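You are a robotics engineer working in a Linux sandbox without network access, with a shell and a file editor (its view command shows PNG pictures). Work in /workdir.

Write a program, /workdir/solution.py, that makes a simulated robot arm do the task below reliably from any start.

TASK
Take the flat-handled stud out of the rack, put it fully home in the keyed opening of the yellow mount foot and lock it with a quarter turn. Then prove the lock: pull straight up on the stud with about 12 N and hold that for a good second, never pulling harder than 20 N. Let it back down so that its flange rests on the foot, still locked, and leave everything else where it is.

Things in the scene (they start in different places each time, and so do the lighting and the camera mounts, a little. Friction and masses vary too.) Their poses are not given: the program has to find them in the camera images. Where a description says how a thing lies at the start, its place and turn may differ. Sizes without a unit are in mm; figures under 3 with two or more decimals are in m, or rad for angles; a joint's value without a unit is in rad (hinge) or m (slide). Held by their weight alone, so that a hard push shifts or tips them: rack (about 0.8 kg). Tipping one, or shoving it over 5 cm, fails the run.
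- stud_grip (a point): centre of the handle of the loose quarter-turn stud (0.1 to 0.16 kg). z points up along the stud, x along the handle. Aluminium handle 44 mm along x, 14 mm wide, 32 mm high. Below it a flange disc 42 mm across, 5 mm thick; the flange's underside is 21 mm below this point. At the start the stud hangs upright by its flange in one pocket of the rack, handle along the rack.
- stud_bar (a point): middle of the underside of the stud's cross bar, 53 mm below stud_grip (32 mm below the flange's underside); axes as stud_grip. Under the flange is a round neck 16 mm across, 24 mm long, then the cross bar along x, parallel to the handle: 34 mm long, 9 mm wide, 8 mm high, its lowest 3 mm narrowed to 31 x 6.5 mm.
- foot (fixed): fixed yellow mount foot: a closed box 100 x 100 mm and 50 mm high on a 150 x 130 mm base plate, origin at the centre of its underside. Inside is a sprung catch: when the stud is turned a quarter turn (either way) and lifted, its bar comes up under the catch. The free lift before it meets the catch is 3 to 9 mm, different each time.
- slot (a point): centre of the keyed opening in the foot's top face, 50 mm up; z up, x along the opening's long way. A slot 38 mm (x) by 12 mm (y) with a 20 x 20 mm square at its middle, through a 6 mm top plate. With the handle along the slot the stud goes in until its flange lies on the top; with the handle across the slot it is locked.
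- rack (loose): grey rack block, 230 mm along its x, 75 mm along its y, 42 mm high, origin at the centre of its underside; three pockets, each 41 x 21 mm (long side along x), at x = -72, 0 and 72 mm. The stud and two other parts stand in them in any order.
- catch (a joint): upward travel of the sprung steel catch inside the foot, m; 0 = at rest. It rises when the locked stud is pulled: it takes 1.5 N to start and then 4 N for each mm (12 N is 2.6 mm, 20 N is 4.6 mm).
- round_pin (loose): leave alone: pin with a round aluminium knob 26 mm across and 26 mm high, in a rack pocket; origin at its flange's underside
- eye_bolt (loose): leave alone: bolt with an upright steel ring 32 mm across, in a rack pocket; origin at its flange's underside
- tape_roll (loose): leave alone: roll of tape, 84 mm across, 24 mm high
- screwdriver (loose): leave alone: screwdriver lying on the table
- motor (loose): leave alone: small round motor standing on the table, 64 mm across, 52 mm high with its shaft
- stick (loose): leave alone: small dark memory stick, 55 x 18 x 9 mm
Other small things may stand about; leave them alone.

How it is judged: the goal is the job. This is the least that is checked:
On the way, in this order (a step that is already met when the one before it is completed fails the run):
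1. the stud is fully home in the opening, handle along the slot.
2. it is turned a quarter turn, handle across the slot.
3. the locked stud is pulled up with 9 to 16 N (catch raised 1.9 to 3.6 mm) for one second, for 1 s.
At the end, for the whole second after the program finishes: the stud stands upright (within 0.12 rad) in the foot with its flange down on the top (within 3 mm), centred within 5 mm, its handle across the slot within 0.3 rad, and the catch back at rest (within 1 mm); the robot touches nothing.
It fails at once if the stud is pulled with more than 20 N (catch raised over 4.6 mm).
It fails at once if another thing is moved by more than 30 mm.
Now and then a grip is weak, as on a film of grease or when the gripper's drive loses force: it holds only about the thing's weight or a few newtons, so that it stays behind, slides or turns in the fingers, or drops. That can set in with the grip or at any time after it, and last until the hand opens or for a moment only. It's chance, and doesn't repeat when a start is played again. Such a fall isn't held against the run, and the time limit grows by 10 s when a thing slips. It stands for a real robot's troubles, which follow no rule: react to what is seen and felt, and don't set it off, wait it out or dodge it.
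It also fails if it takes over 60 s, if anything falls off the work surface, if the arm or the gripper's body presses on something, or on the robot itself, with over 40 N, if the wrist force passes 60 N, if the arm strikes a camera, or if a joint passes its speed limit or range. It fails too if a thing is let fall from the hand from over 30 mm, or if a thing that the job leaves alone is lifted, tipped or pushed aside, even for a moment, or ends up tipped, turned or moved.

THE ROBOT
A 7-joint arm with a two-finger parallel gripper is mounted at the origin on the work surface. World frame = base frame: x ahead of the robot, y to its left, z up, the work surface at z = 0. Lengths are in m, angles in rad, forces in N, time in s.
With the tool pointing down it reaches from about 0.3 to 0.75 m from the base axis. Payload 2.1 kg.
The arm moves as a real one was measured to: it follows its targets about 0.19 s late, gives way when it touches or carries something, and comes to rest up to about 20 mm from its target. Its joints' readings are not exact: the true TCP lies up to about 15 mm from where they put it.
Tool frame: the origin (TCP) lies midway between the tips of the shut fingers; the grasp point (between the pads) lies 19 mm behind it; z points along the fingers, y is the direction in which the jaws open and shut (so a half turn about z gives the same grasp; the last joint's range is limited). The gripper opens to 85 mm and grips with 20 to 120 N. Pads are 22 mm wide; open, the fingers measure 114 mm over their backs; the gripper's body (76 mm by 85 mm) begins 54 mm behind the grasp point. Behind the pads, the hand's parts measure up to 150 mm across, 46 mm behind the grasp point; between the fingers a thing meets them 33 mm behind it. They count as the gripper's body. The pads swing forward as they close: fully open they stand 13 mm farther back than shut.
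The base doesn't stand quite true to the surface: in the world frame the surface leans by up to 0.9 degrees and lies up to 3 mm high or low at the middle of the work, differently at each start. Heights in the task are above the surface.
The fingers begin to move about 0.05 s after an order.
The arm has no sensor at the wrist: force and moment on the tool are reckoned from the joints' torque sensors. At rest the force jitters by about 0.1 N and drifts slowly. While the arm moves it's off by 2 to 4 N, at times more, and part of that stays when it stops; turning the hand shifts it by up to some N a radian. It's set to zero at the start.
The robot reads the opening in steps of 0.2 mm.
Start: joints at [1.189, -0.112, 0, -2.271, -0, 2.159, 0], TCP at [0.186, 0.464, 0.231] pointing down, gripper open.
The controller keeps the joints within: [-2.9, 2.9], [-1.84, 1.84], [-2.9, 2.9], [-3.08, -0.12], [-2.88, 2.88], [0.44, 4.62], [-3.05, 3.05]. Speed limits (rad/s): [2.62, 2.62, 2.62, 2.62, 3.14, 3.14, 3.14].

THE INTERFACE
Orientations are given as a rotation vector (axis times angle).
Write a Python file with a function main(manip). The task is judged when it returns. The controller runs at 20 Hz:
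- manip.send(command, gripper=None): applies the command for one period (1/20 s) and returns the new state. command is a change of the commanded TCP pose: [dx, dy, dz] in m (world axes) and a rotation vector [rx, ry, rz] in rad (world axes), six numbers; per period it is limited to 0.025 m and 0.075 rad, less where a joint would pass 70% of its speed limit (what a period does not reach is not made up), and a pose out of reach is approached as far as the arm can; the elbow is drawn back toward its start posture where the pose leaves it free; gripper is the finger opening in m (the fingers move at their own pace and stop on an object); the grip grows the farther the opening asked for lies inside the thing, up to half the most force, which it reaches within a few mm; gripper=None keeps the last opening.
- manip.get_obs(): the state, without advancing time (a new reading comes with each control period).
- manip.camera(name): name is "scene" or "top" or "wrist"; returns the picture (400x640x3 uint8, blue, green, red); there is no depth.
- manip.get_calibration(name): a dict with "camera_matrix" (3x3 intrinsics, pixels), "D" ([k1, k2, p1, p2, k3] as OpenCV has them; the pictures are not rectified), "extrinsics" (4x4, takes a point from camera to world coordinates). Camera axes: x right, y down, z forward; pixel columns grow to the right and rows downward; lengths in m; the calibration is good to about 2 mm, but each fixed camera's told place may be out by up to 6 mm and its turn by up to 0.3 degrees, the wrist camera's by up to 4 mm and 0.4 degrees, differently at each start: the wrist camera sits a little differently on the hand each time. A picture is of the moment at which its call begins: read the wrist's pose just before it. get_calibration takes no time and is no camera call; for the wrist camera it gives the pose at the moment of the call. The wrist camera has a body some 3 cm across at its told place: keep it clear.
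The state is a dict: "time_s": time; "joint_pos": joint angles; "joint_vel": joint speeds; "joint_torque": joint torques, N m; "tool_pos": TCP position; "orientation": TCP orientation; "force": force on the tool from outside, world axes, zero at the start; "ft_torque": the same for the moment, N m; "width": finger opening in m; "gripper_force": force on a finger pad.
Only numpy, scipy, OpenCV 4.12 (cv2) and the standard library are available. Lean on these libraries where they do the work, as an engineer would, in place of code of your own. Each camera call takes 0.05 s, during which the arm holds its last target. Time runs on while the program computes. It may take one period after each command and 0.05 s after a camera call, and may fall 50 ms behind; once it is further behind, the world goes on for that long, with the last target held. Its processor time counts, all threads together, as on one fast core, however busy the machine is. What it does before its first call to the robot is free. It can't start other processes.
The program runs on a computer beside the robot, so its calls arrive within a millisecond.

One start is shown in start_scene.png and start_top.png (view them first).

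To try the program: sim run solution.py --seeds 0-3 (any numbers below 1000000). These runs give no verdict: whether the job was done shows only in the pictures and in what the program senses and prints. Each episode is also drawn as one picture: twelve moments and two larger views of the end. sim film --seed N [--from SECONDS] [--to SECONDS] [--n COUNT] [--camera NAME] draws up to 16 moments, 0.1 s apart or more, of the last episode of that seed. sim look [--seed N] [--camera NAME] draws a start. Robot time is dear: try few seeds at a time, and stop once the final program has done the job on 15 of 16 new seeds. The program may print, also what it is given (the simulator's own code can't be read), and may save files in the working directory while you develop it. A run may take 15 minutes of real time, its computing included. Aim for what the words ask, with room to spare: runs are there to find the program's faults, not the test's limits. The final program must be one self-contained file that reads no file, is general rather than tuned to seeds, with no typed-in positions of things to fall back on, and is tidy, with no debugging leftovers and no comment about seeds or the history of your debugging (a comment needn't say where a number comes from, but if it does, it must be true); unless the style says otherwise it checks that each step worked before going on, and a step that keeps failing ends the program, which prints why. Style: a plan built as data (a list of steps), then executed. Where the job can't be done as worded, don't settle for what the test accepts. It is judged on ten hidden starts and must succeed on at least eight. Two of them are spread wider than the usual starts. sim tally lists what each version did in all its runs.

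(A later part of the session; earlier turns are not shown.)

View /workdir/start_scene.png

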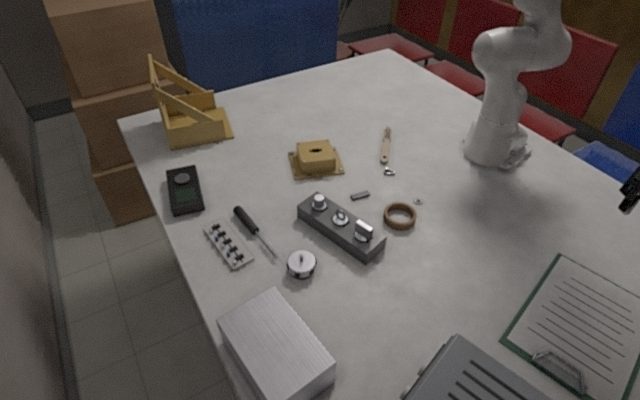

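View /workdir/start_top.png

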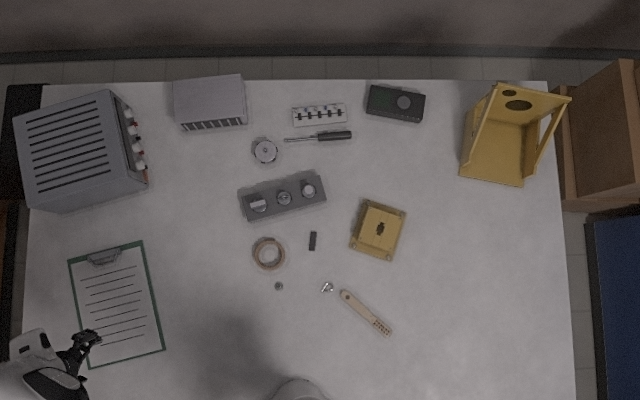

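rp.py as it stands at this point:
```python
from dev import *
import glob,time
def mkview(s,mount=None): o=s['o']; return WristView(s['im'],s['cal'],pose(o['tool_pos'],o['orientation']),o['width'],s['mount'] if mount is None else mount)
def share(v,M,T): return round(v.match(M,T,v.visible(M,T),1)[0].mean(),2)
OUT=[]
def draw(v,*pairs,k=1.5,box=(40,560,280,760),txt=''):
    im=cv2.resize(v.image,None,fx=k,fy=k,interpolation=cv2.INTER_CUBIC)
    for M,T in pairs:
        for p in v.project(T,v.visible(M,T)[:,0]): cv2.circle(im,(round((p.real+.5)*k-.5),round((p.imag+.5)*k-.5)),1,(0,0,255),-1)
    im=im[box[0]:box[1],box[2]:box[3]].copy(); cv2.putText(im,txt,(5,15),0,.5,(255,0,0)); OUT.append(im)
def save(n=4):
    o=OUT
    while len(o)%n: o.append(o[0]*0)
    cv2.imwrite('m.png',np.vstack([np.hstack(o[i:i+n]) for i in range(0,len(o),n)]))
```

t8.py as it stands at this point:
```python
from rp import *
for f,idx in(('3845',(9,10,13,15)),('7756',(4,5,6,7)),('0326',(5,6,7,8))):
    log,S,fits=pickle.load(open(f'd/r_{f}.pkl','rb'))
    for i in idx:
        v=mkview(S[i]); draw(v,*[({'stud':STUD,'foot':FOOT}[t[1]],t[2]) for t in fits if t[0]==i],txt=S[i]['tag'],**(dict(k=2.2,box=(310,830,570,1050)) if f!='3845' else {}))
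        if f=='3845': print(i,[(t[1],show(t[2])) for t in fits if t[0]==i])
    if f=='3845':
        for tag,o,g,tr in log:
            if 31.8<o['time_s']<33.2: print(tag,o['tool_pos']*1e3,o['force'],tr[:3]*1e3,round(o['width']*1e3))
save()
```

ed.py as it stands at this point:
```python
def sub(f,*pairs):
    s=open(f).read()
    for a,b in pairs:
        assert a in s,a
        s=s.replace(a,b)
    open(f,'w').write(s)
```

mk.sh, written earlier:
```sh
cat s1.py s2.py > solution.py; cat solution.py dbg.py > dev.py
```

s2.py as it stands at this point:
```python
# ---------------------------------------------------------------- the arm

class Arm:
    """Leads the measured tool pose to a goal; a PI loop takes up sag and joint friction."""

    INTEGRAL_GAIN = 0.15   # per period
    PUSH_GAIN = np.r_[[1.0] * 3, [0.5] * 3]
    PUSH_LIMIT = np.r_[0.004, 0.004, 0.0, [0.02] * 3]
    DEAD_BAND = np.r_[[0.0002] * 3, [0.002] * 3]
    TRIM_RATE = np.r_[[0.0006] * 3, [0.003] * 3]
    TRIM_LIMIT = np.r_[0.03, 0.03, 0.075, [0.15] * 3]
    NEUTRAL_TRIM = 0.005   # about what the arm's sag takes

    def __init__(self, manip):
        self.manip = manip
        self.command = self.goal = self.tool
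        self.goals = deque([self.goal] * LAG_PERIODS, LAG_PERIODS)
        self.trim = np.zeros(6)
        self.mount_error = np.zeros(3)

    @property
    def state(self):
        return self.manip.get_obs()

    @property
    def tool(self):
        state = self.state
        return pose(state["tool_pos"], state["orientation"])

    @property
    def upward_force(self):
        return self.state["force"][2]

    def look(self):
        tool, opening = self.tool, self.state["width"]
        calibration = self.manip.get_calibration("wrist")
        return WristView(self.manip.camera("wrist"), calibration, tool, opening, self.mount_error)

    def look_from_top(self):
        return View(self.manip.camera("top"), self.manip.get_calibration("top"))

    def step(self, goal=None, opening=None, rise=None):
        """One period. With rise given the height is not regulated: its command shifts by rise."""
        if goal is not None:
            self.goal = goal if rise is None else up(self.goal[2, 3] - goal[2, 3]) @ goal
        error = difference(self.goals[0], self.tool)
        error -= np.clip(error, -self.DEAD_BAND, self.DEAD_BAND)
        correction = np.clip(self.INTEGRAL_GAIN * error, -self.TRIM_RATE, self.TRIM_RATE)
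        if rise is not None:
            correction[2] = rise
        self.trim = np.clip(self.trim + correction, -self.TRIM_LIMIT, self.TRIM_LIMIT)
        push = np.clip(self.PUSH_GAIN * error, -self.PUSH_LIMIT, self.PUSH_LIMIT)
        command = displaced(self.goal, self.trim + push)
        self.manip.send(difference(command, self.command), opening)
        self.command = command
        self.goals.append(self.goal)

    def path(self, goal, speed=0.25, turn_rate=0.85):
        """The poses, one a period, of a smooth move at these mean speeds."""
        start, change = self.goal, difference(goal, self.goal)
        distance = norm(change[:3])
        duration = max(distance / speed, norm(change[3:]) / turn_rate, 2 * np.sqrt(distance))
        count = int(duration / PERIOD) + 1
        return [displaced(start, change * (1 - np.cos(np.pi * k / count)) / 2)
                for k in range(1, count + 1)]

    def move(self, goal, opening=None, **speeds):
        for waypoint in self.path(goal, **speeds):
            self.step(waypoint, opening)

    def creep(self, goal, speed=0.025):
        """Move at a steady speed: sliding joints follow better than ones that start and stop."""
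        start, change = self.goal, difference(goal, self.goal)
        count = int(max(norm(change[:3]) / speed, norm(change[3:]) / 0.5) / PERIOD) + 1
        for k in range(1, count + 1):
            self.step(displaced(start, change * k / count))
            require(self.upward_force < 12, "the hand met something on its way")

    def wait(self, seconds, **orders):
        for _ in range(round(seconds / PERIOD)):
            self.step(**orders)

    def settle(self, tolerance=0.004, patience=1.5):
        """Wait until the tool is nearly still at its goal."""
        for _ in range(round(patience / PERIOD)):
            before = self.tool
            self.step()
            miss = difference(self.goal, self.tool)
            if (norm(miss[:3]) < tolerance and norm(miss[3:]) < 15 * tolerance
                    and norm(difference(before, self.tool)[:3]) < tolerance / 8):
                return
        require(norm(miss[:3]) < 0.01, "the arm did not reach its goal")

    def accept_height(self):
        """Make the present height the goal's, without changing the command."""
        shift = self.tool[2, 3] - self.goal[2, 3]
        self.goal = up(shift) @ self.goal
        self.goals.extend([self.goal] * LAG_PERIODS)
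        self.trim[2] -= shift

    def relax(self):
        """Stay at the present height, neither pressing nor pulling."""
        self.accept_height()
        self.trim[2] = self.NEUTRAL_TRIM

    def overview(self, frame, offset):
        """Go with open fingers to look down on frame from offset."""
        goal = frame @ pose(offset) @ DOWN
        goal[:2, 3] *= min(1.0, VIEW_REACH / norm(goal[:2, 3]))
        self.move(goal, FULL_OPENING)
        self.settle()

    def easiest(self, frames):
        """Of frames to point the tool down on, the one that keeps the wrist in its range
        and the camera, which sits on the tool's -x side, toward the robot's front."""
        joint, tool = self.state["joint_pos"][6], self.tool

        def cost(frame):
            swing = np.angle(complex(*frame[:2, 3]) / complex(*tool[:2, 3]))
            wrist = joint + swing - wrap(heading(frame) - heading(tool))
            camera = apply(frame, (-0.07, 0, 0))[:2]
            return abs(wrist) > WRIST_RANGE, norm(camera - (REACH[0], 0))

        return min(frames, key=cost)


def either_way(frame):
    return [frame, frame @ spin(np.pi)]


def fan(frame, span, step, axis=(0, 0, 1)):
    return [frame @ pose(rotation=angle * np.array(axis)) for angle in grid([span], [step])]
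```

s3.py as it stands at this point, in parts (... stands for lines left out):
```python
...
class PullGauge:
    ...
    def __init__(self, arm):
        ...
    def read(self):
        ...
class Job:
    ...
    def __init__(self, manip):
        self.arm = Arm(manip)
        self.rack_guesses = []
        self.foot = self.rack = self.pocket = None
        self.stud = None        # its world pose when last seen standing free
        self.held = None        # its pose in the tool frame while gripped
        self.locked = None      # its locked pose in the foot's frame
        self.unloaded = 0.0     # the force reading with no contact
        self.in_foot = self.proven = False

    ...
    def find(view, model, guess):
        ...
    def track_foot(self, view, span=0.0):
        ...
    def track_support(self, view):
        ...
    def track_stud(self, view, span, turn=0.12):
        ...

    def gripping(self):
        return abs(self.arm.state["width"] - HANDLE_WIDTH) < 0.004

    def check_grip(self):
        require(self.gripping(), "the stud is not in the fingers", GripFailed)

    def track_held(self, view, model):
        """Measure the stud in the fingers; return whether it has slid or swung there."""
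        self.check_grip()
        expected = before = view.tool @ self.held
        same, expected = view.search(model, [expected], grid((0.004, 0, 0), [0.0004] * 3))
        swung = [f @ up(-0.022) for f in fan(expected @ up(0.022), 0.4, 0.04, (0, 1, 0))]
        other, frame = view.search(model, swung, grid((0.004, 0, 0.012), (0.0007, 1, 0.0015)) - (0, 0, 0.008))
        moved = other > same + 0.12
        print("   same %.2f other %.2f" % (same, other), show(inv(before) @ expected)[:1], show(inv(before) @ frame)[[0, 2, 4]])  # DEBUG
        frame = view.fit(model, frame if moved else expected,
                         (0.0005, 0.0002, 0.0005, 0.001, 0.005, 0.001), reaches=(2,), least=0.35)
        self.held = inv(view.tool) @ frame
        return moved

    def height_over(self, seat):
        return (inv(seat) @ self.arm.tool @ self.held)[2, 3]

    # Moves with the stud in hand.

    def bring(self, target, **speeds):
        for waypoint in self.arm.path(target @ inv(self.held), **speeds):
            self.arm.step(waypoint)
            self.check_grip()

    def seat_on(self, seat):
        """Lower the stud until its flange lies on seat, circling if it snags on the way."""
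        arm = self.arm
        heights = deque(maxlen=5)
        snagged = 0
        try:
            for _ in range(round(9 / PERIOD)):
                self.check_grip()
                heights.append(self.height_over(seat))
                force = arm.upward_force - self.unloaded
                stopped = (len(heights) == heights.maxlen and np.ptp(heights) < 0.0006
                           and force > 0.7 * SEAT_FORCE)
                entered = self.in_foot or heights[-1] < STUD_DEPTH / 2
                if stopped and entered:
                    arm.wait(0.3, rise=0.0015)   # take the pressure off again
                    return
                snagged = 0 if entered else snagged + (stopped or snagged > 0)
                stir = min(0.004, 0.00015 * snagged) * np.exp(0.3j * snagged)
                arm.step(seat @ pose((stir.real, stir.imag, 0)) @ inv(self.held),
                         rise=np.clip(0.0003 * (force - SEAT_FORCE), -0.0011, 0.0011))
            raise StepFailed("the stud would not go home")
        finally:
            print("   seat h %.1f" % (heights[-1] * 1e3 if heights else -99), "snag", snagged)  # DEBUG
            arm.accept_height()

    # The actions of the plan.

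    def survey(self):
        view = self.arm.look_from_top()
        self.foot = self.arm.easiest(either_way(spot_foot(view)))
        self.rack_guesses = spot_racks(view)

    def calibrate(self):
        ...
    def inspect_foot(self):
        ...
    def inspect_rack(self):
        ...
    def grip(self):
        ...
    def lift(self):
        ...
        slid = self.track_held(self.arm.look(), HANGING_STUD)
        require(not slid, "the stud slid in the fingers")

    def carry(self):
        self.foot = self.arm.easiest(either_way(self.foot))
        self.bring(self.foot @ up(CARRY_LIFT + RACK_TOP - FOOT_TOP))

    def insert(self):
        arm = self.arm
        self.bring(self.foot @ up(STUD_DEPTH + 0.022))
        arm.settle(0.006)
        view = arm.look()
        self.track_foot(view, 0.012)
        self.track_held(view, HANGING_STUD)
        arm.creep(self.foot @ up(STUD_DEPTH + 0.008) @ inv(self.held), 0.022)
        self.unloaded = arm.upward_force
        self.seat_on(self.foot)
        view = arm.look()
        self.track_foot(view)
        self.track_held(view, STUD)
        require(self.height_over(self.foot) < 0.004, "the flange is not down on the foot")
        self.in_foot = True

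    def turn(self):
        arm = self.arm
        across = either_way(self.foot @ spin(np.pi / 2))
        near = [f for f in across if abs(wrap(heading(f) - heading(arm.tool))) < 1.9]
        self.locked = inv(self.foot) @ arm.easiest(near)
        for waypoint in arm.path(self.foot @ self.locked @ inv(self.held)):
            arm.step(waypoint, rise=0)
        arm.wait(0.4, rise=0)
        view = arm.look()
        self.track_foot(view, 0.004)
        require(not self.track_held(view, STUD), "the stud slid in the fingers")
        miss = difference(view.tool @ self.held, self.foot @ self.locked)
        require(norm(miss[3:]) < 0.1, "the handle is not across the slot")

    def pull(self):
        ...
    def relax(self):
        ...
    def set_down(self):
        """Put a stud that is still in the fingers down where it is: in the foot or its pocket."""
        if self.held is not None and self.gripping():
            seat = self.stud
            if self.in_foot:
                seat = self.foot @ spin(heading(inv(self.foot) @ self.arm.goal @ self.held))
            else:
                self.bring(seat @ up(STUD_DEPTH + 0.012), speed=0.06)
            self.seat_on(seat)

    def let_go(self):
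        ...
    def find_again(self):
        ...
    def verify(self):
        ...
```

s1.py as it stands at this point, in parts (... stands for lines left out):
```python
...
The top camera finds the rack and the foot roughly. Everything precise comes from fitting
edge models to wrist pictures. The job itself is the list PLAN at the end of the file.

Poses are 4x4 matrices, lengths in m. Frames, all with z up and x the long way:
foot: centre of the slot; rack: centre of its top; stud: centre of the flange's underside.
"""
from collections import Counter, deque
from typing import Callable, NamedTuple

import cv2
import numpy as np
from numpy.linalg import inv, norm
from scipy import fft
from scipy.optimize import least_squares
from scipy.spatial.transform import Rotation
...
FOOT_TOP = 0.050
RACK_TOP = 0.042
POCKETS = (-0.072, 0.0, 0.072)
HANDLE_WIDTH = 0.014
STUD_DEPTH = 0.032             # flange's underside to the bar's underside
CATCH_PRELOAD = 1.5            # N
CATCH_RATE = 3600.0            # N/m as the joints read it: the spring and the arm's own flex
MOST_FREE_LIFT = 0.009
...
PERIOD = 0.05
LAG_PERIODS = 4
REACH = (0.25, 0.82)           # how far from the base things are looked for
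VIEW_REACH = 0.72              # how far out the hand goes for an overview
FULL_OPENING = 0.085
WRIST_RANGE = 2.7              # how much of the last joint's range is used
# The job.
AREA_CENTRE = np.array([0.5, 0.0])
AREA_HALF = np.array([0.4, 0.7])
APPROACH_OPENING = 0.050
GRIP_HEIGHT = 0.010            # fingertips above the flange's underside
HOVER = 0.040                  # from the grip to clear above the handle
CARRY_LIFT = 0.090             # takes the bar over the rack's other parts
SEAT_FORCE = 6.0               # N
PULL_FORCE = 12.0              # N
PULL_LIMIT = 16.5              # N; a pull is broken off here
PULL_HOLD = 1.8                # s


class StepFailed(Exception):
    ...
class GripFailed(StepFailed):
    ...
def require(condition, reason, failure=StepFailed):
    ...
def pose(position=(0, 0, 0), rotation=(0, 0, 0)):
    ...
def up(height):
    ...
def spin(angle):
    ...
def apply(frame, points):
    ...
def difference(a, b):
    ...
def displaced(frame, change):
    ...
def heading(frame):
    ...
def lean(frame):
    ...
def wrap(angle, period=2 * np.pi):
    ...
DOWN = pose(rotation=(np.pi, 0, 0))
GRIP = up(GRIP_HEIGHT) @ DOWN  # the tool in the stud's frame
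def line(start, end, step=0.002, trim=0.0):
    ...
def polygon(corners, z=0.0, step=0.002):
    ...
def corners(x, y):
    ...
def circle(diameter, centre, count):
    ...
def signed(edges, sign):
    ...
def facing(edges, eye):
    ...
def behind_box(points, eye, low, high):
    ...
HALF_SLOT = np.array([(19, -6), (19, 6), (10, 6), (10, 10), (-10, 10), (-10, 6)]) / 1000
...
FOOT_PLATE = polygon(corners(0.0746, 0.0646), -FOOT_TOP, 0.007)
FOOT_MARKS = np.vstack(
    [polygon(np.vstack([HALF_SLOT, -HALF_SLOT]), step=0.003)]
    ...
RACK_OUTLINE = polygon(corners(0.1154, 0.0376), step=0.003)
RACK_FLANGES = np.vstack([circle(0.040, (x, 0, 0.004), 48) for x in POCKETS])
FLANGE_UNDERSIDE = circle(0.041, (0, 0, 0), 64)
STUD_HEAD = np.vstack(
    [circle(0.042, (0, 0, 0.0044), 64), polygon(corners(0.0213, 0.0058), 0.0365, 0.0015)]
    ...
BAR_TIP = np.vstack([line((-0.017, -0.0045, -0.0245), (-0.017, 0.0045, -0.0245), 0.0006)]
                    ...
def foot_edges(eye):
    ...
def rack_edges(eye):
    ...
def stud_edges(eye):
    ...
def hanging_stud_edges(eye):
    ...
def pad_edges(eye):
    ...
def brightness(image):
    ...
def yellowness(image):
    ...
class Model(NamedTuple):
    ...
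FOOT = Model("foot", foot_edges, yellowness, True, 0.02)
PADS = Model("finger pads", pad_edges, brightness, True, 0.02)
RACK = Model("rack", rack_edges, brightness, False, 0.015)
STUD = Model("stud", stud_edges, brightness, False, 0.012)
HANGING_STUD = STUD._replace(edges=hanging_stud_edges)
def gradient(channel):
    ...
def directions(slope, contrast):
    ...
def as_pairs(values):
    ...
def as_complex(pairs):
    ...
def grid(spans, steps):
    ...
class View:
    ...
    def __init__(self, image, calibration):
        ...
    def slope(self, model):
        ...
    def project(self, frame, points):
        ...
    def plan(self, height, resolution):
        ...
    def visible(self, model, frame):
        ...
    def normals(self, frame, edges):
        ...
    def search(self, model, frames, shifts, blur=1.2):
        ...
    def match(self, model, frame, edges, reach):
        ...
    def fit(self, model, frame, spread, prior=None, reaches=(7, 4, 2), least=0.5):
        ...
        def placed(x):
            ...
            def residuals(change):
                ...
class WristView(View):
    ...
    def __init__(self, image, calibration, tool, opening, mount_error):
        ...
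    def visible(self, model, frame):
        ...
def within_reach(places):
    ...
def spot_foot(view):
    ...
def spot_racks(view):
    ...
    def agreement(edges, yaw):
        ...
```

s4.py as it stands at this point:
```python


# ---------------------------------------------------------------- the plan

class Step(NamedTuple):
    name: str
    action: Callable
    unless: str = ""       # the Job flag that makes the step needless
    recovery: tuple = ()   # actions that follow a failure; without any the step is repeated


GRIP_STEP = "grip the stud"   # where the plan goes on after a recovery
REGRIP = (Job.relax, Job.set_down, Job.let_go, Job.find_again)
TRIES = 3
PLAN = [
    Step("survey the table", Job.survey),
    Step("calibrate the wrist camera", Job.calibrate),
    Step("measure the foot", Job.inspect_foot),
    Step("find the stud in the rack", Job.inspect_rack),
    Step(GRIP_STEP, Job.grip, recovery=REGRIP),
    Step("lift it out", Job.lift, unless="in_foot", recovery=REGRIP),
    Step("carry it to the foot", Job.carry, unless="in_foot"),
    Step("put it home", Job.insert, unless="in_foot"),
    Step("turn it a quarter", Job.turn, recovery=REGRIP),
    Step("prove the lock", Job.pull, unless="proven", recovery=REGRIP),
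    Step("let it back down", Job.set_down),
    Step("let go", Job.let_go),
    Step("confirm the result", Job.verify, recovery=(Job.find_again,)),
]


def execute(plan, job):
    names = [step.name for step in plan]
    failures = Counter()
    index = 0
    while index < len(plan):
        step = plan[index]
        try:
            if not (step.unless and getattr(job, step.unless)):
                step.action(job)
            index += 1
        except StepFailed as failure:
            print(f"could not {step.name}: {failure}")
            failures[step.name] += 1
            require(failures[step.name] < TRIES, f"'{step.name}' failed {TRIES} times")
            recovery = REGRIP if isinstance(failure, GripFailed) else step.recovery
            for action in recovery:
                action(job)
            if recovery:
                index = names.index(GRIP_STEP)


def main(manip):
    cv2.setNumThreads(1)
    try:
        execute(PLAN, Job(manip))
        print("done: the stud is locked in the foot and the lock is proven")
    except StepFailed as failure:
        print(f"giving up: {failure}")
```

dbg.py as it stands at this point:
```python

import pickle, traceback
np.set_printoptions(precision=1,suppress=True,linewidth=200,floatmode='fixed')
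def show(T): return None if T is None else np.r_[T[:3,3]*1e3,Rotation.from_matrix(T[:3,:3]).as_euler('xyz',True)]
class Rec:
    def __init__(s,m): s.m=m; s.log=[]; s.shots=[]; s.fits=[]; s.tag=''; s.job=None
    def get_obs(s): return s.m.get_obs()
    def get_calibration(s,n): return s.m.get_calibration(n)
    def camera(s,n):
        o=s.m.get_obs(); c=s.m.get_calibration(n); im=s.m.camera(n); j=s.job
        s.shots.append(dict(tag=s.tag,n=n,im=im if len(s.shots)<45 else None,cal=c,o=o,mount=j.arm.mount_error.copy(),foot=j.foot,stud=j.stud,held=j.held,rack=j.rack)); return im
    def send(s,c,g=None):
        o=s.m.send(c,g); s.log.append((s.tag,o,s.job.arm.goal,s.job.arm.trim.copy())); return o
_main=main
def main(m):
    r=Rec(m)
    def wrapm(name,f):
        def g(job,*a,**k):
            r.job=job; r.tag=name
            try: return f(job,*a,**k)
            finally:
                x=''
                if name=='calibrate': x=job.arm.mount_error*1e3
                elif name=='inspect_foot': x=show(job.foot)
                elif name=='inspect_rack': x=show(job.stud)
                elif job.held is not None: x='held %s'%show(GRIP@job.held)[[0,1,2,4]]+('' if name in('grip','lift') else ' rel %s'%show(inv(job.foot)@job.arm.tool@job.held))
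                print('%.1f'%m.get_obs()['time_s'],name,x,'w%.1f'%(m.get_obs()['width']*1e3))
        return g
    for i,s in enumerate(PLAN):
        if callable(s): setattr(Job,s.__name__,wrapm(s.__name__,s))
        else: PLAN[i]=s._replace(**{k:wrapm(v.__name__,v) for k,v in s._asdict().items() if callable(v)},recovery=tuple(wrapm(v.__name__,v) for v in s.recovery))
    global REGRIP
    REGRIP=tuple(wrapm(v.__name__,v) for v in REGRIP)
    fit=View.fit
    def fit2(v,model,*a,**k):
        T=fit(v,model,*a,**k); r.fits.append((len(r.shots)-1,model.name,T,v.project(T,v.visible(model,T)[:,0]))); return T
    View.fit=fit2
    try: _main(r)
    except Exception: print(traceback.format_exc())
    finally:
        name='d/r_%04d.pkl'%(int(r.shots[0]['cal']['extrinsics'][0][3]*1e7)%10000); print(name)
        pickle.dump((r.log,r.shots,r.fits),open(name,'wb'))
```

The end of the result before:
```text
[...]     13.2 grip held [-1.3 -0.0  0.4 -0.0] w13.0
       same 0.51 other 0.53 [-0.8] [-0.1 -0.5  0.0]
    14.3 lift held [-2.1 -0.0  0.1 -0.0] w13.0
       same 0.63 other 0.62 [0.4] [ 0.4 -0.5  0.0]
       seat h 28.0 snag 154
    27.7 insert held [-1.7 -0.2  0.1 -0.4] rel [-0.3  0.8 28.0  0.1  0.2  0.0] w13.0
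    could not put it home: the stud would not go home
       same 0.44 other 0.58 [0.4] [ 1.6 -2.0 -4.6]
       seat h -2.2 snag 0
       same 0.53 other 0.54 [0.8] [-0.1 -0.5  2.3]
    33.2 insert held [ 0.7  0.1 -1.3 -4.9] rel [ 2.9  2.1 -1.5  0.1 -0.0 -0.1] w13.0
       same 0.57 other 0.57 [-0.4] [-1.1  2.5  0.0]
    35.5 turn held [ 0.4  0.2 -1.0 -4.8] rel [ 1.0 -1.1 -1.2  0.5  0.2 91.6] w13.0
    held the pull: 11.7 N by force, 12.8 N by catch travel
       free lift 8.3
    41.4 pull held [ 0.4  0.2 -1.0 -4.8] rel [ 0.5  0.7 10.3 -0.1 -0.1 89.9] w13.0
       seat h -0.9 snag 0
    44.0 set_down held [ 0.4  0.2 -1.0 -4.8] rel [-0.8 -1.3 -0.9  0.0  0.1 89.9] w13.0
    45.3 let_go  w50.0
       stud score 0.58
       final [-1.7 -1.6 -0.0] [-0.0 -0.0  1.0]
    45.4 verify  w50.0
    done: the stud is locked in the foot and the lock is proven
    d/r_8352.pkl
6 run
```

```bash
cd /workdir; cat > t8.py <<'E'
from rp import *
log,S,fits=pickle.load(open('d/r_8352.pkl','rb'))
for i in (4,5,6,7,8,9,10,11):
    v=mkview(S[i]); draw(v,*[({'stud':HANGING_STUD,'foot':FOOT,'rack':RACK}[t[1]],t[2]) for t in fits if t[0]==i],txt=S[i]['tag'],k=3,box=(400,920,850,1330))
ft={(t[0],t[1]):t[2] for t in fits}; F=ft[7,'foot']; H=inv(mkview(S[7]).tool)@ft[7,'stud']
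for tag,o,g,tr in log[::3]:
    if 18.5<o['time_s']<28: print('%.2f'%o['time_s'],show(inv(F)@pose(o['tool_pos'],o['orientation'])@H@up(-.03)),show(inv(F)@g@H)[:2],o['force'],tr[:3]*1e3)
save()
E
python3 t8.py
```

View /workdir/m.png

```text
18.62 [-0.0  0.7 14.6 -0.3 -0.1  0.2] [ 0.1 -0.0] [-0.2 -1.3  1.2] [-1.0  0.7  5.7]
18.77 [ 2.3 -1.5 12.9 -0.2 -0.0  0.1] [0.4 0.6] [-0.6 -1.9  1.6] [-1.2  0.7  3.5]
18.93 [ 1.2 -1.3 11.6 -0.2 -0.0  0.1] [0.4 0.6] [-0.7 -1.8  1.7] [-1.6  1.8  0.2]
19.07 [-1.9  0.6 10.0 -0.1 -0.0  0.2] [0.4 0.6] [-1.5 -2.2  1.2] [-1.3  2.2 -3.1]
19.23 [-1.6  0.8  7.2 -0.1 -0.1  0.1] [0.4 0.6] [-1.6 -2.1  1.0] [-0.4  1.6 -6.4]
19.38 [ 1.5 -1.0  3.5 -0.1 -0.1  0.0] [0.4 0.6] [-1.6 -0.9  1.7] [-0.1  1.5 -9.7]
19.52 [ 2.0 -1.0 -0.2 -0.1 -0.0 -0.0] [0.4 0.6] [-1.9 -1.2  5.1] [ -0.3   2.4 -13.0]
19.68 [-0.3  1.1 -1.2 -0.0 -0.1  0.1] [0.4 0.6] [-1.7 -1.4  3.0] [ -0.5   2.8 -15.9]
19.82 [-1.7  1.5 -2.6 -0.1 -0.1  0.2] [0.4 0.6] [-3.3 -1.9  9.6] [ -0.2   2.3 -17.7]
19.98 [-1.6  1.4 -2.6 -0.0  0.1  0.1] [0.4 0.6] [-3.5 -1.4  8.9] [  0.3   1.5 -15.8]
20.12 [-1.6  1.4 -2.5  0.1  0.2  0.1] [0.7 1.0] [-3.2 -0.8  7.9] [  0.8   0.9 -14.7]
20.27 [-1.6  1.4 -2.4  0.1  0.2  0.1] [0.2 1.5] [-3.1 -0.6  7.4] [  1.2   0.2 -14.2]
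20.43 [-1.6  1.4 -2.4  0.1  0.2  0.1] [-0.8  1.2] [-3.0 -0.6  7.4] [  1.8  -0.2 -14.1]
20.57 [-1.6  1.4 -2.4  0.0  0.2  0.1] [-1.2 -0.1] [-2.7 -1.0  7.2] [  2.2  -0.4 -14.0]
20.73 [-1.6  1.4 -2.4  0.0  0.2  0.1] [-0.1 -1.6] [-2.7 -0.9  7.2] [  2.2  -0.7 -14.0]
20.88 [-1.5  1.3 -2.3  0.1  0.3  0.1] [ 2.1 -1.4] [-3.2 -0.2  7.1] [  2.0  -1.5 -14.2]
21.02 [-1.3  1.2 -2.3  0.2  0.4  0.1] [3.6 0.7] [-4.8  0.5  6.9] [  2.0  -3.0 -14.3]
21.18 [-1.2  1.2 -2.3  0.2  0.5  0.1] [2.6 3.5] [-5.0  1.1  7.2] [  3.0  -4.5 -14.5]
21.32 [-1.2  1.3 -2.3  0.2  0.4  0.2] [-0.6  4.5] [-5.3 -0.8  7.8] [  4.7  -5.1 -14.5]
21.48 [-1.3  1.4 -2.3  0.1  0.2  0.3] [-3.2  2.3] [-5.3 -2.0  8.4] [  6.1  -4.7 -13.9]
21.62 [-1.4  1.5 -2.3  0.0  0.1  0.4] [-3.1 -1.2] [-4.7 -2.9  8.1] [  6.4  -3.7 -12.8]
21.77 [-1.3  1.4 -2.3 -0.0  0.0  0.4] [-0.4 -3.3] [-4.9 -1.8  7.0] [  5.5  -3.5 -12.3]
21.93 [-1.3  1.2 -2.3 -0.0  0.1  0.3] [ 3.0 -2.4] [-4.1  0.8  5.8] [  4.3  -4.7 -13.0]
22.07 [-1.1  1.1 -2.2  0.1  0.3 -0.1] [4.4 0.8] [-5.1  1.8  7.0] [  4.2  -6.5 -13.9]
22.23 [-1.0  1.1 -2.2  0.2  0.4 -0.2] [2.8 3.9] [-5.8  1.6  7.8] [  5.3  -8.2 -13.8]
22.38 [-1.0  1.2 -2.1  0.2  0.4 -0.2] [-0.6  4.5] [-5.9  0.6  6.7] [  7.1  -8.8 -13.8]
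22.52 [-1.2  1.3 -2.2  0.1  0.3 -0.1] [-3.3  2.2] [-5.5 -1.0  7.6] [  8.6  -8.1 -14.1]
22.68 [-1.3  1.4 -2.3  0.0  0.2 -0.0] [-3.1 -1.2] [-5.4 -1.8  8.3] [  8.8  -7.1 -13.6]
22.82 [-1.2  1.3 -2.2  0.0  0.1  0.0] [-0.3 -3.3] [-5.6 -0.8  7.6] [  7.9  -6.8 -12.8]
22.98 [-1.1  1.1 -2.2 -0.0  0.1 -0.0] [ 3.1 -2.4] [-5.5  1.6  7.0] [  6.7  -7.9 -12.6]
23.12 [-0.9  1.0 -2.2  0.0  0.1 -0.1] [4.4 0.8] [-6.6  2.5  7.4] [  6.5  -9.7 -12.9]
23.27 [-0.9  1.0 -2.2  0.1  0.3 -0.1] [2.7 3.9] [-7.0  2.6  8.1] [  7.6 -11.4 -12.5]
23.43 [-0.8  1.1 -2.1  0.1  0.3 -0.1] [-0.7  4.5] [-7.6  2.1  6.5] [  9.4 -11.9 -12.3]
23.57 [-1.0  1.2 -2.1  0.1  0.3 -0.1] [-3.3  2.2] [-6.6  0.2  6.2] [ 10.9 -11.2 -13.2]
23.73 [-1.1  1.3 -2.1  0.1  0.2 -0.0] [-3.1 -1.3] [-5.7 -0.8  6.3] [ 11.0 -10.1 -14.1]
23.88 [-1.1  1.2 -2.2  0.0  0.2 -0.0] [-0.2 -3.3] [-5.8  0.1  7.1] [ 10.0  -9.8 -14.9]
24.02 [-1.0  1.0 -2.2  0.0  0.1 -0.0] [ 3.1 -2.3] [-6.5  1.9  7.6] [  8.8 -10.8 -14.6]
24.18 [-0.8  0.9 -2.2  0.0  0.2 -0.0] [4.4 0.9] [-7.2  3.4  7.8] [  8.6 -12.6 -14.3]
24.32 [-0.8  0.9 -2.2  0.1  0.2 -0.1] [2.7 3.9] [-7.8  3.7  8.2] [  9.7 -14.3 -13.7]
24.48 [-0.7  1.0 -2.1  0.1  0.3 -0.1] [-0.8  4.5] [-8.7  3.2  6.7] [ 11.5 -14.7 -13.3]
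24.62 [-0.9  1.1 -2.1  0.1  0.3 -0.0] [-3.3  2.1] [-7.5  1.6  5.9] [ 12.9 -14.0 -14.0]
24.77 [-1.0  1.2 -2.1  0.1  0.2 -0.0] [-3.0 -1.4] [-7.0  0.7  6.0] [ 13.0 -12.8 -15.1]
24.93 [-1.0  1.1 -2.2  0.1  0.2  0.0] [-0.2 -3.3] [-6.8  1.5  7.3] [ 11.9 -12.4 -16.1]
25.07 [-0.9  0.9 -2.2  0.1  0.2 -0.0] [ 3.2 -2.3] [-7.4  3.1  8.0] [ 10.7 -13.4 -15.8]
25.23 [-0.7  0.8 -2.2  0.1  0.2 -0.0] [4.4 1.0] [-8.0  4.5  8.1] [ 10.5 -15.2 -15.1]
25.38 [-0.6  0.8 -2.2  0.1  0.2 -0.0] [2.6 4.0] [-8.6  4.6  8.1] [ 11.6 -16.8 -14.4]
25.52 [-0.6  0.9 -2.1  0.1  0.2 -0.0] [-0.8  4.5] [-8.8  4.1  6.5] [ 13.4 -17.2 -14.2]
25.68 [-0.8  1.0 -2.1  0.1  0.2 -0.0] [-3.3  2.0] [-8.0  2.4  6.0] [ 14.7 -16.4 -14.9]
25.82 [-0.9  1.1 -2.1  0.1  0.2  0.0] [-3.0 -1.4] [-7.4  1.7  5.9] [ 14.8 -15.1 -16.1]
25.98 [-0.9  1.0 -2.2  0.1  0.2  0.0] [-0.1 -3.3] [-7.3  2.5  7.4] [ 13.6 -14.8 -17.0]
26.12 [-0.8  0.8 -2.2  0.1  0.2 -0.0] [ 3.2 -2.2] [-8.1  4.2  8.2] [ 12.4 -15.7 -16.5]
26.27 [-0.6  0.7 -2.2  0.1  0.2 -0.0] [4.4 1.1] [-8.9  5.6  8.2] [ 12.2 -17.5 -15.7]
26.43 [-0.5  0.7 -2.2  0.1  0.2 -0.0] [2.6 4.0] [-9.4  5.7  8.1] [ 13.3 -19.0 -14.9]
26.57 [-0.5  0.8 -2.1  0.1  0.2 -0.0] [-0.9  4.4] [-9.7  5.0  6.8] [ 15.1 -19.4 -14.7]
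26.73 [-0.7  1.0 -2.1  0.1  0.2  0.0] [-3.4  2.0] [-8.5  3.3  6.4] [ 16.4 -18.4 -15.3]
26.88 [-0.8  1.0 -2.1  0.1  0.2  0.0] [-3.0 -1.5] [-7.9  2.4  5.9] [ 16.4 -17.2 -16.2]
27.02 [-0.8  0.9 -2.2  0.1  0.2  0.0] [-0.0 -3.3] [-7.5  3.1  7.4] [ 15.3 -16.8 -17.0]
27.18 [-0.7  0.8 -2.2  0.1  0.2  0.0] [ 3.3 -2.2] [-8.3  4.7  8.4] [ 14.0 -17.7 -16.4]
27.32 [-0.5  0.7 -2.2  0.1  0.2  0.0] [4.4 1.1] [-9.2  6.0  8.6] [ 13.8 -19.4 -15.4]
27.48 [-0.4  0.7 -2.1  0.1  0.2  0.0] [2.5 4.1] [-9.5  6.2  8.2] [ 14.9 -21.0 -14.4]
27.62 [-0.4  0.8 -2.0  0.1  0.2  0.0] [-0.9  4.4] [-9.8  5.8  6.7] [ 16.7 -21.2 -14.0]
27.77 [-0.6  0.9 -2.0  0.1  0.2  0.0] [-1.7  3.0] [-8.8  4.0  6.2] [ 17.3 -20.1  -2.2]
27.93 [-0.6  1.1 -1.9  0.1  0.2  0.1] [-0.4  0.7] [-8.1  3.1  2.7] [ 17.2 -18.8  -2.0]
```

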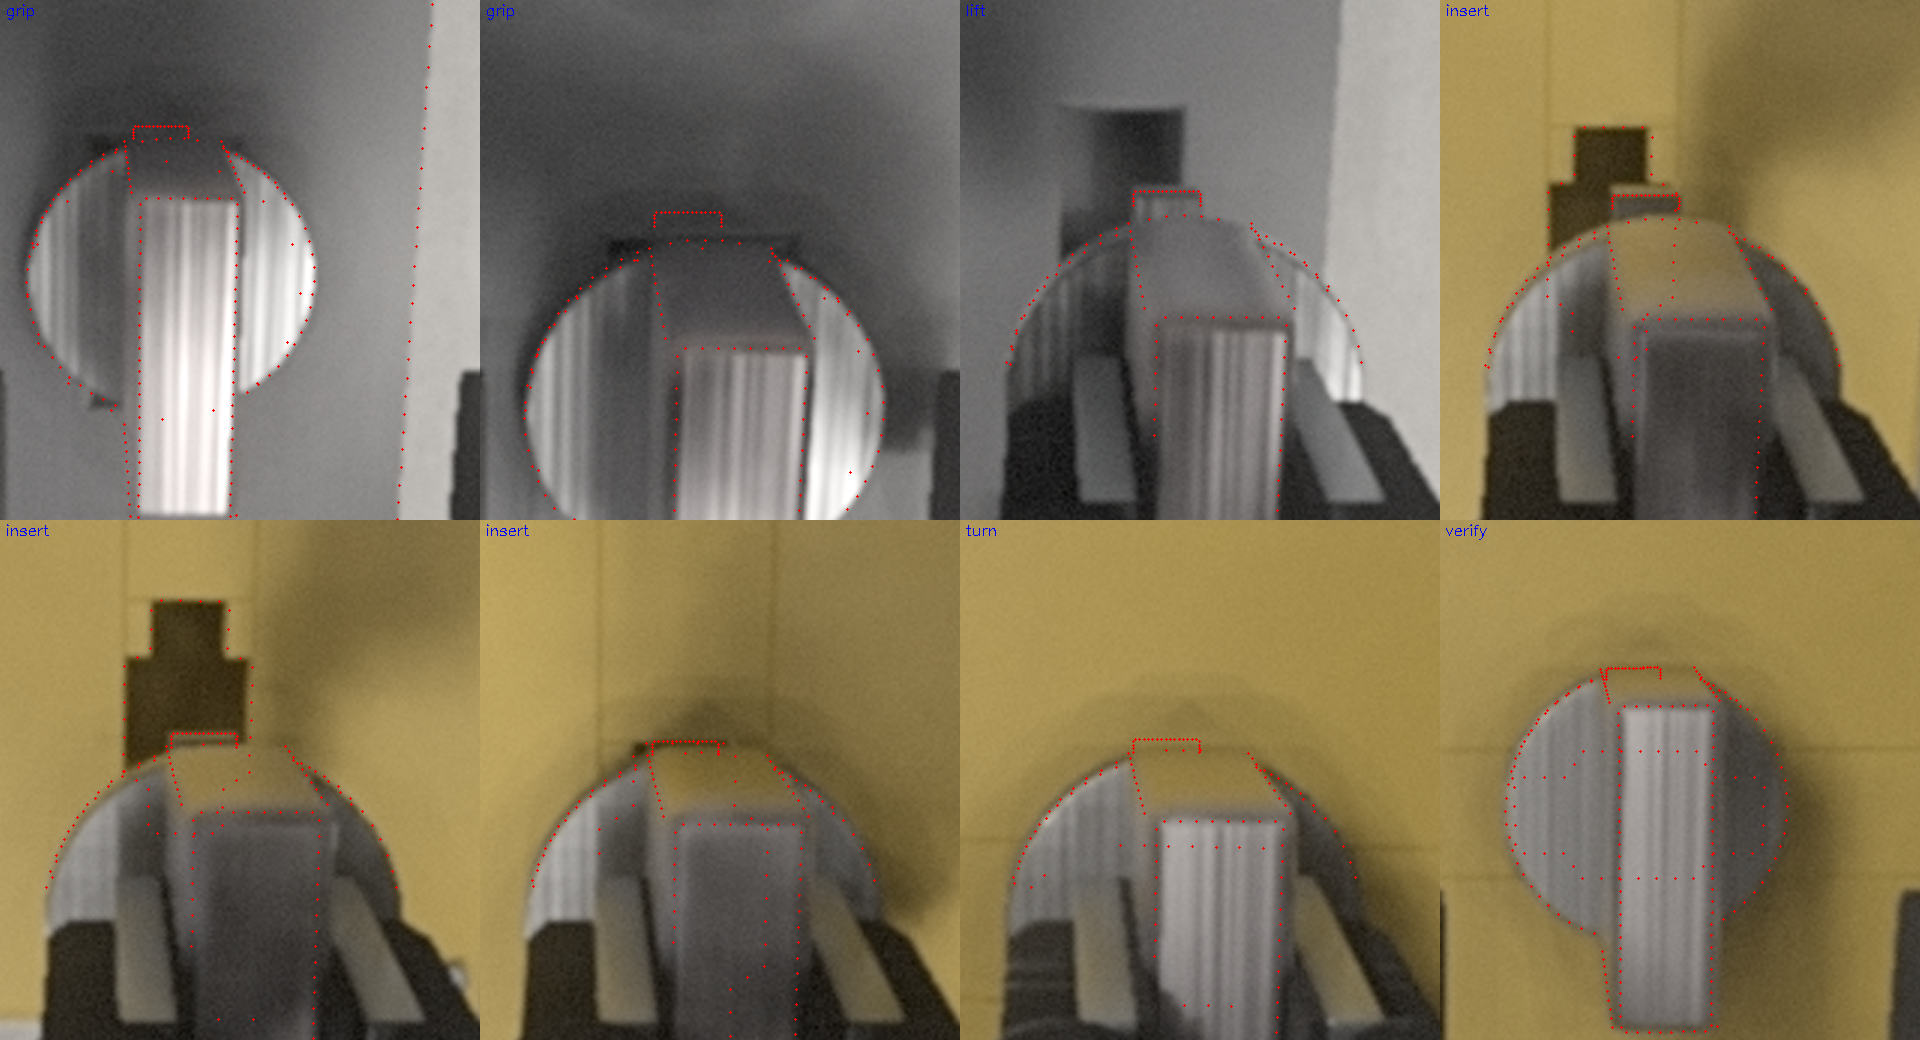

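```bash
cd /workdir; python3 - <<'E'
from ed import sub
sub('s2.py',("""        push = np.clip(self.PUSH_GAIN * error, -self.PUSH_LIMIT, self.PUSH_LIMIT)
""","""        # Friction is worst along the radius; across it a high gain makes the base joint ring.
        radial = self.goal[:2, 3] / norm(self.goal[:2, 3])
        push = np.r_[0.15 * error[:2] + 0.85 * radial * (radial @ error[:2]), 0, 0.5 * error[3:]]
        push = np.clip(push, -self.PUSH_LIMIT, self.PUSH_LIMIT)
"""),("    PUSH_GAIN = np.r_[[1.0] * 3, [0.5] * 3]\n",""),("np.r_[0.004, 0.004, 0.0, [0.02] * 3]","np.r_[[0.004] * 3, [0.02] * 3]"))
s=open('s3.py').read()
a=s.index("    def seat_on"); b=s.index("    # The actions of the plan")
s=s[:a]+'''    def lower_onto(self, seat):
        """Lower the stud over seat until it stops; return the flange's height there."""
        arm = self.arm
        heights = deque(maxlen=5)
        for _ in range(round(7 / PERIOD)):
            self.check_grip()
            heights.append(self.height_over(seat))
            force = arm.upward_force - self.unloaded
            still = len(heights) == heights.maxlen and np.ptp(heights) < 0.0006
            if still and force > 0.7 * SEAT_FORCE:
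                print("   seat", show(inv(seat) @ arm.tool @ self.held))  # DEBUG
                arm.wait(0.3, rise=0.0015)   # take the pressure off again
                arm.accept_height()
                return heights[-1]
            rise = np.clip(0.0003 * (force - SEAT_FORCE), -0.0011, 0.0011)
            arm.step(seat @ inv(self.held), rise=rise)
        arm.relax()
        raise StepFailed("the stud did not come to rest")

'''+s[b:]
a=s.index("    def insert"); b=s.index("    def turn")
s=s[:a]+'''    def insert(self):
        """A snagged bar does not slide under load, so each new try lifts it and aims afresh."""
        arm = self.arm
        self.bring(self.foot @ up(STUD_DEPTH + 0.018))
        arm.settle(0.006)
        view = arm.look()
        self.track_foot(view, 0.012)
        self.track_held(view)
        aim = self.foot @ pose(next(self.nudges))
        arm.creep(aim @ up(STUD_DEPTH + 0.008) @ inv(self.held), 0.022)
        self.unloaded = arm.upward_force
        self.lower_onto(aim)
        self.track_foot(arm.look())
        height = self.height_over(self.foot)
        require(height < 0.004, f"the flange stopped {height * 1000:.0f} mm above the foot")
        self.in_foot = True

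'''+s[b:]
a=s.index("    def track_held"); b=s.index("    def height_over")
s=s[:a]+'''    def track_held(self, view):
        """Measure the stud hanging in the fingers; return whether it has slid or swung there."""
        self.check_grip()
        before = view.tool @ self.held  # DEBUG
        score, frame = view.search(HANGING_STUD, [view.tool @ self.held],
                                   grid((0.003, 0, 0), [0.0004] * 3))
        pivot = up(0.022)
        swung = [f @ inv(pivot) for f in fan(frame @ pivot, 0.4, 0.04, axis=(0, 1, 0))]
        slides = grid((0.004, 0, 0.012), (0.0007, 0.0007, 0.0015)) - (0, 0, 0.008)
        moved_score, moved_frame = view.search(HANGING_STUD, swung, slides)
        moved = moved_score > score + 0.09
        print("   same %.2f other %.2f" % (score, moved_score), show(inv(before) @ frame)[:1], show(inv(before) @ moved_frame)[[0, 2, 4]])  # DEBUG
        frame = view.fit(HANGING_STUD, moved_frame if moved else frame,
                         (0.0005, 0.0002, 0.0005, 0.001, 0.005, 0.001), reaches=(2,), least=0.35)
        self.held = inv(view.tool) @ frame
        return moved

'''+s[b:]
open('s3.py','w').write(s)
sub('s3.py',("""        require(not self.track_held(view, STUD), "the stud slid in the fingers")
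""","        self.check_grip()\n"),
("""            self.seat_on(seat)
""","""            height = self.lower_onto(seat)
            require(self.in_foot or height < STUD_DEPTH / 2, "the stud missed its pocket")
"""),
("        self.rack_guesses = []\n","        self.rack_guesses = []\n        self.nudges = cycle(NUDGES)\n"))
sub('s1.py',("from typing","from itertools import cycle\nfrom typing"),
("SEAT_FORCE =","NUDGES = 0.0012 * np.array([(0, 0, 0), (0, 0, 0), (1, 0, 0), (-1, 0, 0), (0, 1, 0), (0, -1, 0)])\nSEAT_FORCE ="))
sub('s2.py',("""        for k in range(1, count + 1):
            self.step(displaced(start, change * k / count))
            require(self.upward_force < 12,""","""        unloaded = self.upward_force
        for k in range(1, count + 1):
            self.step(displaced(start, change * k / count))
            require(self.upward_force < unloaded + 12,"""))
sub('s4.py',("TRIES = 3\n",""),("step is repeated\n","step is repeated\n    tries: int = 3\n"),("< TRIES","< step.tries"),("{TRIES}","{step.tries}"),('Job.insert, unless="in_foot"','Job.insert, unless="in_foot", tries=len(NUDGES)'))
sub('dbg.py',("""        o=s.m.send(c,g);""","""        t=s.m.get_obs()['time_s']
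        if FAULT and s.t0 is None and s.tag==FAULT[0]: s.t0=t+FAULT[1]
        if s.t0 is not None and t>=s.t0 and not s.over:
            if g is not None and g>.02: s.over=True
            elif t>s.t0+FAULT[2]: s.over=True; g=0.
            else: g=FAULT[3]
        o=s.m.send(c,g);"""),("class Rec:\n","FAULT=None\nclass Rec:\n    t0=None; over=False\n"))
E
sh mk.sh; rm d/r_*; cat > r.sh <<'E'
sed "s/^FAULT=None/FAULT=${2:-None}/" dev.py > dev_f.py
sim run dev_f.py --seeds $1 | grep -v -e drawn -e survey -e calibrate -e inspect_ -e printed
E
sh r.sh 15; sh r.sh 16 "('pull',3.9,99,.0142)"; sh r.sh 17 "('lift',.3,99,.0145)"; sh r.sh 18 "('pull',3.9,.12,.0145)";  sh r.sh 19 "('insert',2.7,99,.015)"
```

```text
seed 15: ran (15.45 s, 0.55 s of it while the program computed)
  peaks (forces smoothed over 0.04 s; joint_speed as a share of its limit): {'wrist_N': 3.93, 'joint_speed': 0.24}
       [0.47, 0.74, 0.28]
       stud score 0.62
       stud score 0.65
    13.1 grip held [-0.7 -0.0  0.1 -0.0] w13.0
    14.2 lift held [-0.7 -0.0  0.1 -0.0] w13.0
    Traceback (most recent call last):
      File "/workdir/dev_f.py", line 989, in main
        try: _main(r)
             ~~~~~^^^
      File "/workdir/dev_f.py", line 940, in main
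        execute(PLAN, Job(manip))
        ~~~~~~~^^^^^^^^^^^^^^^^^^
      File "/workdir/dev_f.py", line 924, in execute
        step.action(job)
        ~~~~~~~~~~~^^^^^
      File "/workdir/dev_f.py", line 971, in g
        try: return f(job,*a,**k)
                    ~^^^^^^^^^^^^
      File "/workdir/dev_f.py", line 771, in lift
        slid = self.track_held(self.arm.look(), HANGING_STUD)
    TypeError: Job.track_held() takes 2 positional arguments but 3 were given
    
    d/r_8352.pkl
1 run
seed 16: ran (15.35 s, 0.5 s of it while the program computed)
  peaks (forces smoothed over 0.04 s; joint_speed as a share of its limit): {'wrist_N': 5.03, 'joint_speed': 0.31}
       [0.3, 0.26, 0.62]
       stud score 0.64
       stud score 0.68
    13.0 grip held [ 0.4 -0.0  1.5 -0.1] w13.0
    14.1 lift held [ 0.4 -0.0  1.5 -0.1] w13.0
    Traceback (most recent call last):
      File "/workdir/dev_f.py", line 989, in main
        try: _main(r)
             ~~~~~^^^
      File "/workdir/dev_f.py", line 940, in main
        execute(PLAN, Job(manip))
        ~~~~~~~^^^^^^^^^^^^^^^^^^
      File "/workdir/dev_f.py", line 924, in execute
        step.action(job)
        ~~~~~~~~~~~^^^^^
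      File "/workdir/dev_f.py", line 971, in g
        try: return f(job,*a,**k)
                    ~^^^^^^^^^^^^
      File "/workdir/dev_f.py", line 771, in lift
        slid = self.track_held(self.arm.look(), HANGING_STUD)
    TypeError: Job.track_held() takes 2 positional arguments but 3 were given
    
    d/r_4049.pkl
1 run
seed 17: ran (14.19 s, 0.49 s of it while the program computed)
  peaks (forces smoothed over 0.04 s; joint_speed as a share of its limit): {'wrist_N': 4.52, 'joint_speed': 0.24}
       [0.45, 0.75, 0.25]
       stud score 0.66
       stud score 0.68
    11.8 grip held [-0.0 -0.0  1.0 -0.0] w13.0
    12.9 lift held [-0.0 -0.0  1.0 -0.0] w14.6
    Traceback (most recent call last):
      File "/workdir/dev_f.py", line 989, in main
        try: _main(r)
             ~~~~~^^^
      File "/workdir/dev_f.py", line 940, in main
        execute(PLAN, Job(manip))
        ~~~~~~~^^^^^^^^^^^^^^^^^^
      File "/workdir/dev_f.py", line 924, in execute
        step.action(job)
        ~~~~~~~~~~~^^^^^
      File "/workdir/dev_f.py", line 971, in g
        try: return f(job,*a,**k)
                    ~^^^^^^^^^^^^
      File "/workdir/dev_f.py", line 771, in lift
        slid = self.track_held(self.arm.look(), HANGING_STUD)
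    TypeError: Job.track_held() takes 2 positional arguments but 3 were given
    
    d/r_6936.pkl
1 run
seed 18: ran (16.27 s, 0.47 s of it while the program computed)
  peaks (forces smoothed over 0.04 s; joint_speed as a share of its limit): {'wrist_N': 7.46, 'joint_speed': 0.32}
       [0.61, 0.29, 0.3]
       stud score 0.53
       stud score 0.53
    13.9 grip held [ 0.6 -0.0  1.5 -0.1] w13.0
    15.0 lift held [ 0.6 -0.0  1.5 -0.1] w13.0
    Traceback (most recent call last):
      File "/workdir/dev_f.py", line 989, in main
        try: _main(r)
             ~~~~~^^^
      File "/workdir/dev_f.py", line 940, in main
        execute(PLAN, Job(manip))
        ~~~~~~~^^^^^^^^^^^^^^^^^^
      File "/workdir/dev_f.py", line 924, in execute
        step.action(job)
        ~~~~~~~~~~~^^^^^
      File "/workdir/dev_f.py", line 971, in g
        try: return f(job,*a,**k)
                    ~^^^^^^^^^^^^
      File "/workdir/dev_f.py", line 771, in lift
        slid = self.track_held(self.arm.look(), HANGING_STUD)
    TypeError: Job.track_held() takes 2 positional arguments but 3 were given
    
    d/r_1210.pkl
1 run
seed 19: ran (15.55 s, 0.5 s of it while the program computed)
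  peaks (forces smoothed over 0.04 s; joint_speed as a share of its limit): {'wrist_N': 6.22, 'joint_speed': 0.3}
       [0.75, 0.38, 0.26]
       stud score 0.70
       stud score 0.70
    13.2 grip held [ 1.0 -0.0  1.0  0.1] w13.0
    14.2 lift held [ 1.0 -0.0  1.0  0.1] w13.0
    Traceback (most recent call last):
      File "/workdir/dev_f.py", line 989, in main
        try: _main(r)
             ~~~~~^^^
      File "/workdir/dev_f.py", line 940, in main
        execute(PLAN, Job(manip))
        ~~~~~~~^^^^^^^^^^^^^^^^^^
      File "/workdir/dev_f.py", line 924, in execute
        step.action(job)
        ~~~~~~~~~~~^^^^^
      File "/workdir/dev_f.py", line 971, in g
        try: return f(job,*a,**k)
                    ~^^^^^^^^^^^^
      File "/workdir/dev_f.py", line 771, in lift
        slid = self.track_held(self.arm.look(), HANGING_STUD)
    TypeError: Job.track_held() takes 2 positional arguments but 3 were given
    
    d/r_9183.pkl
1 run
```

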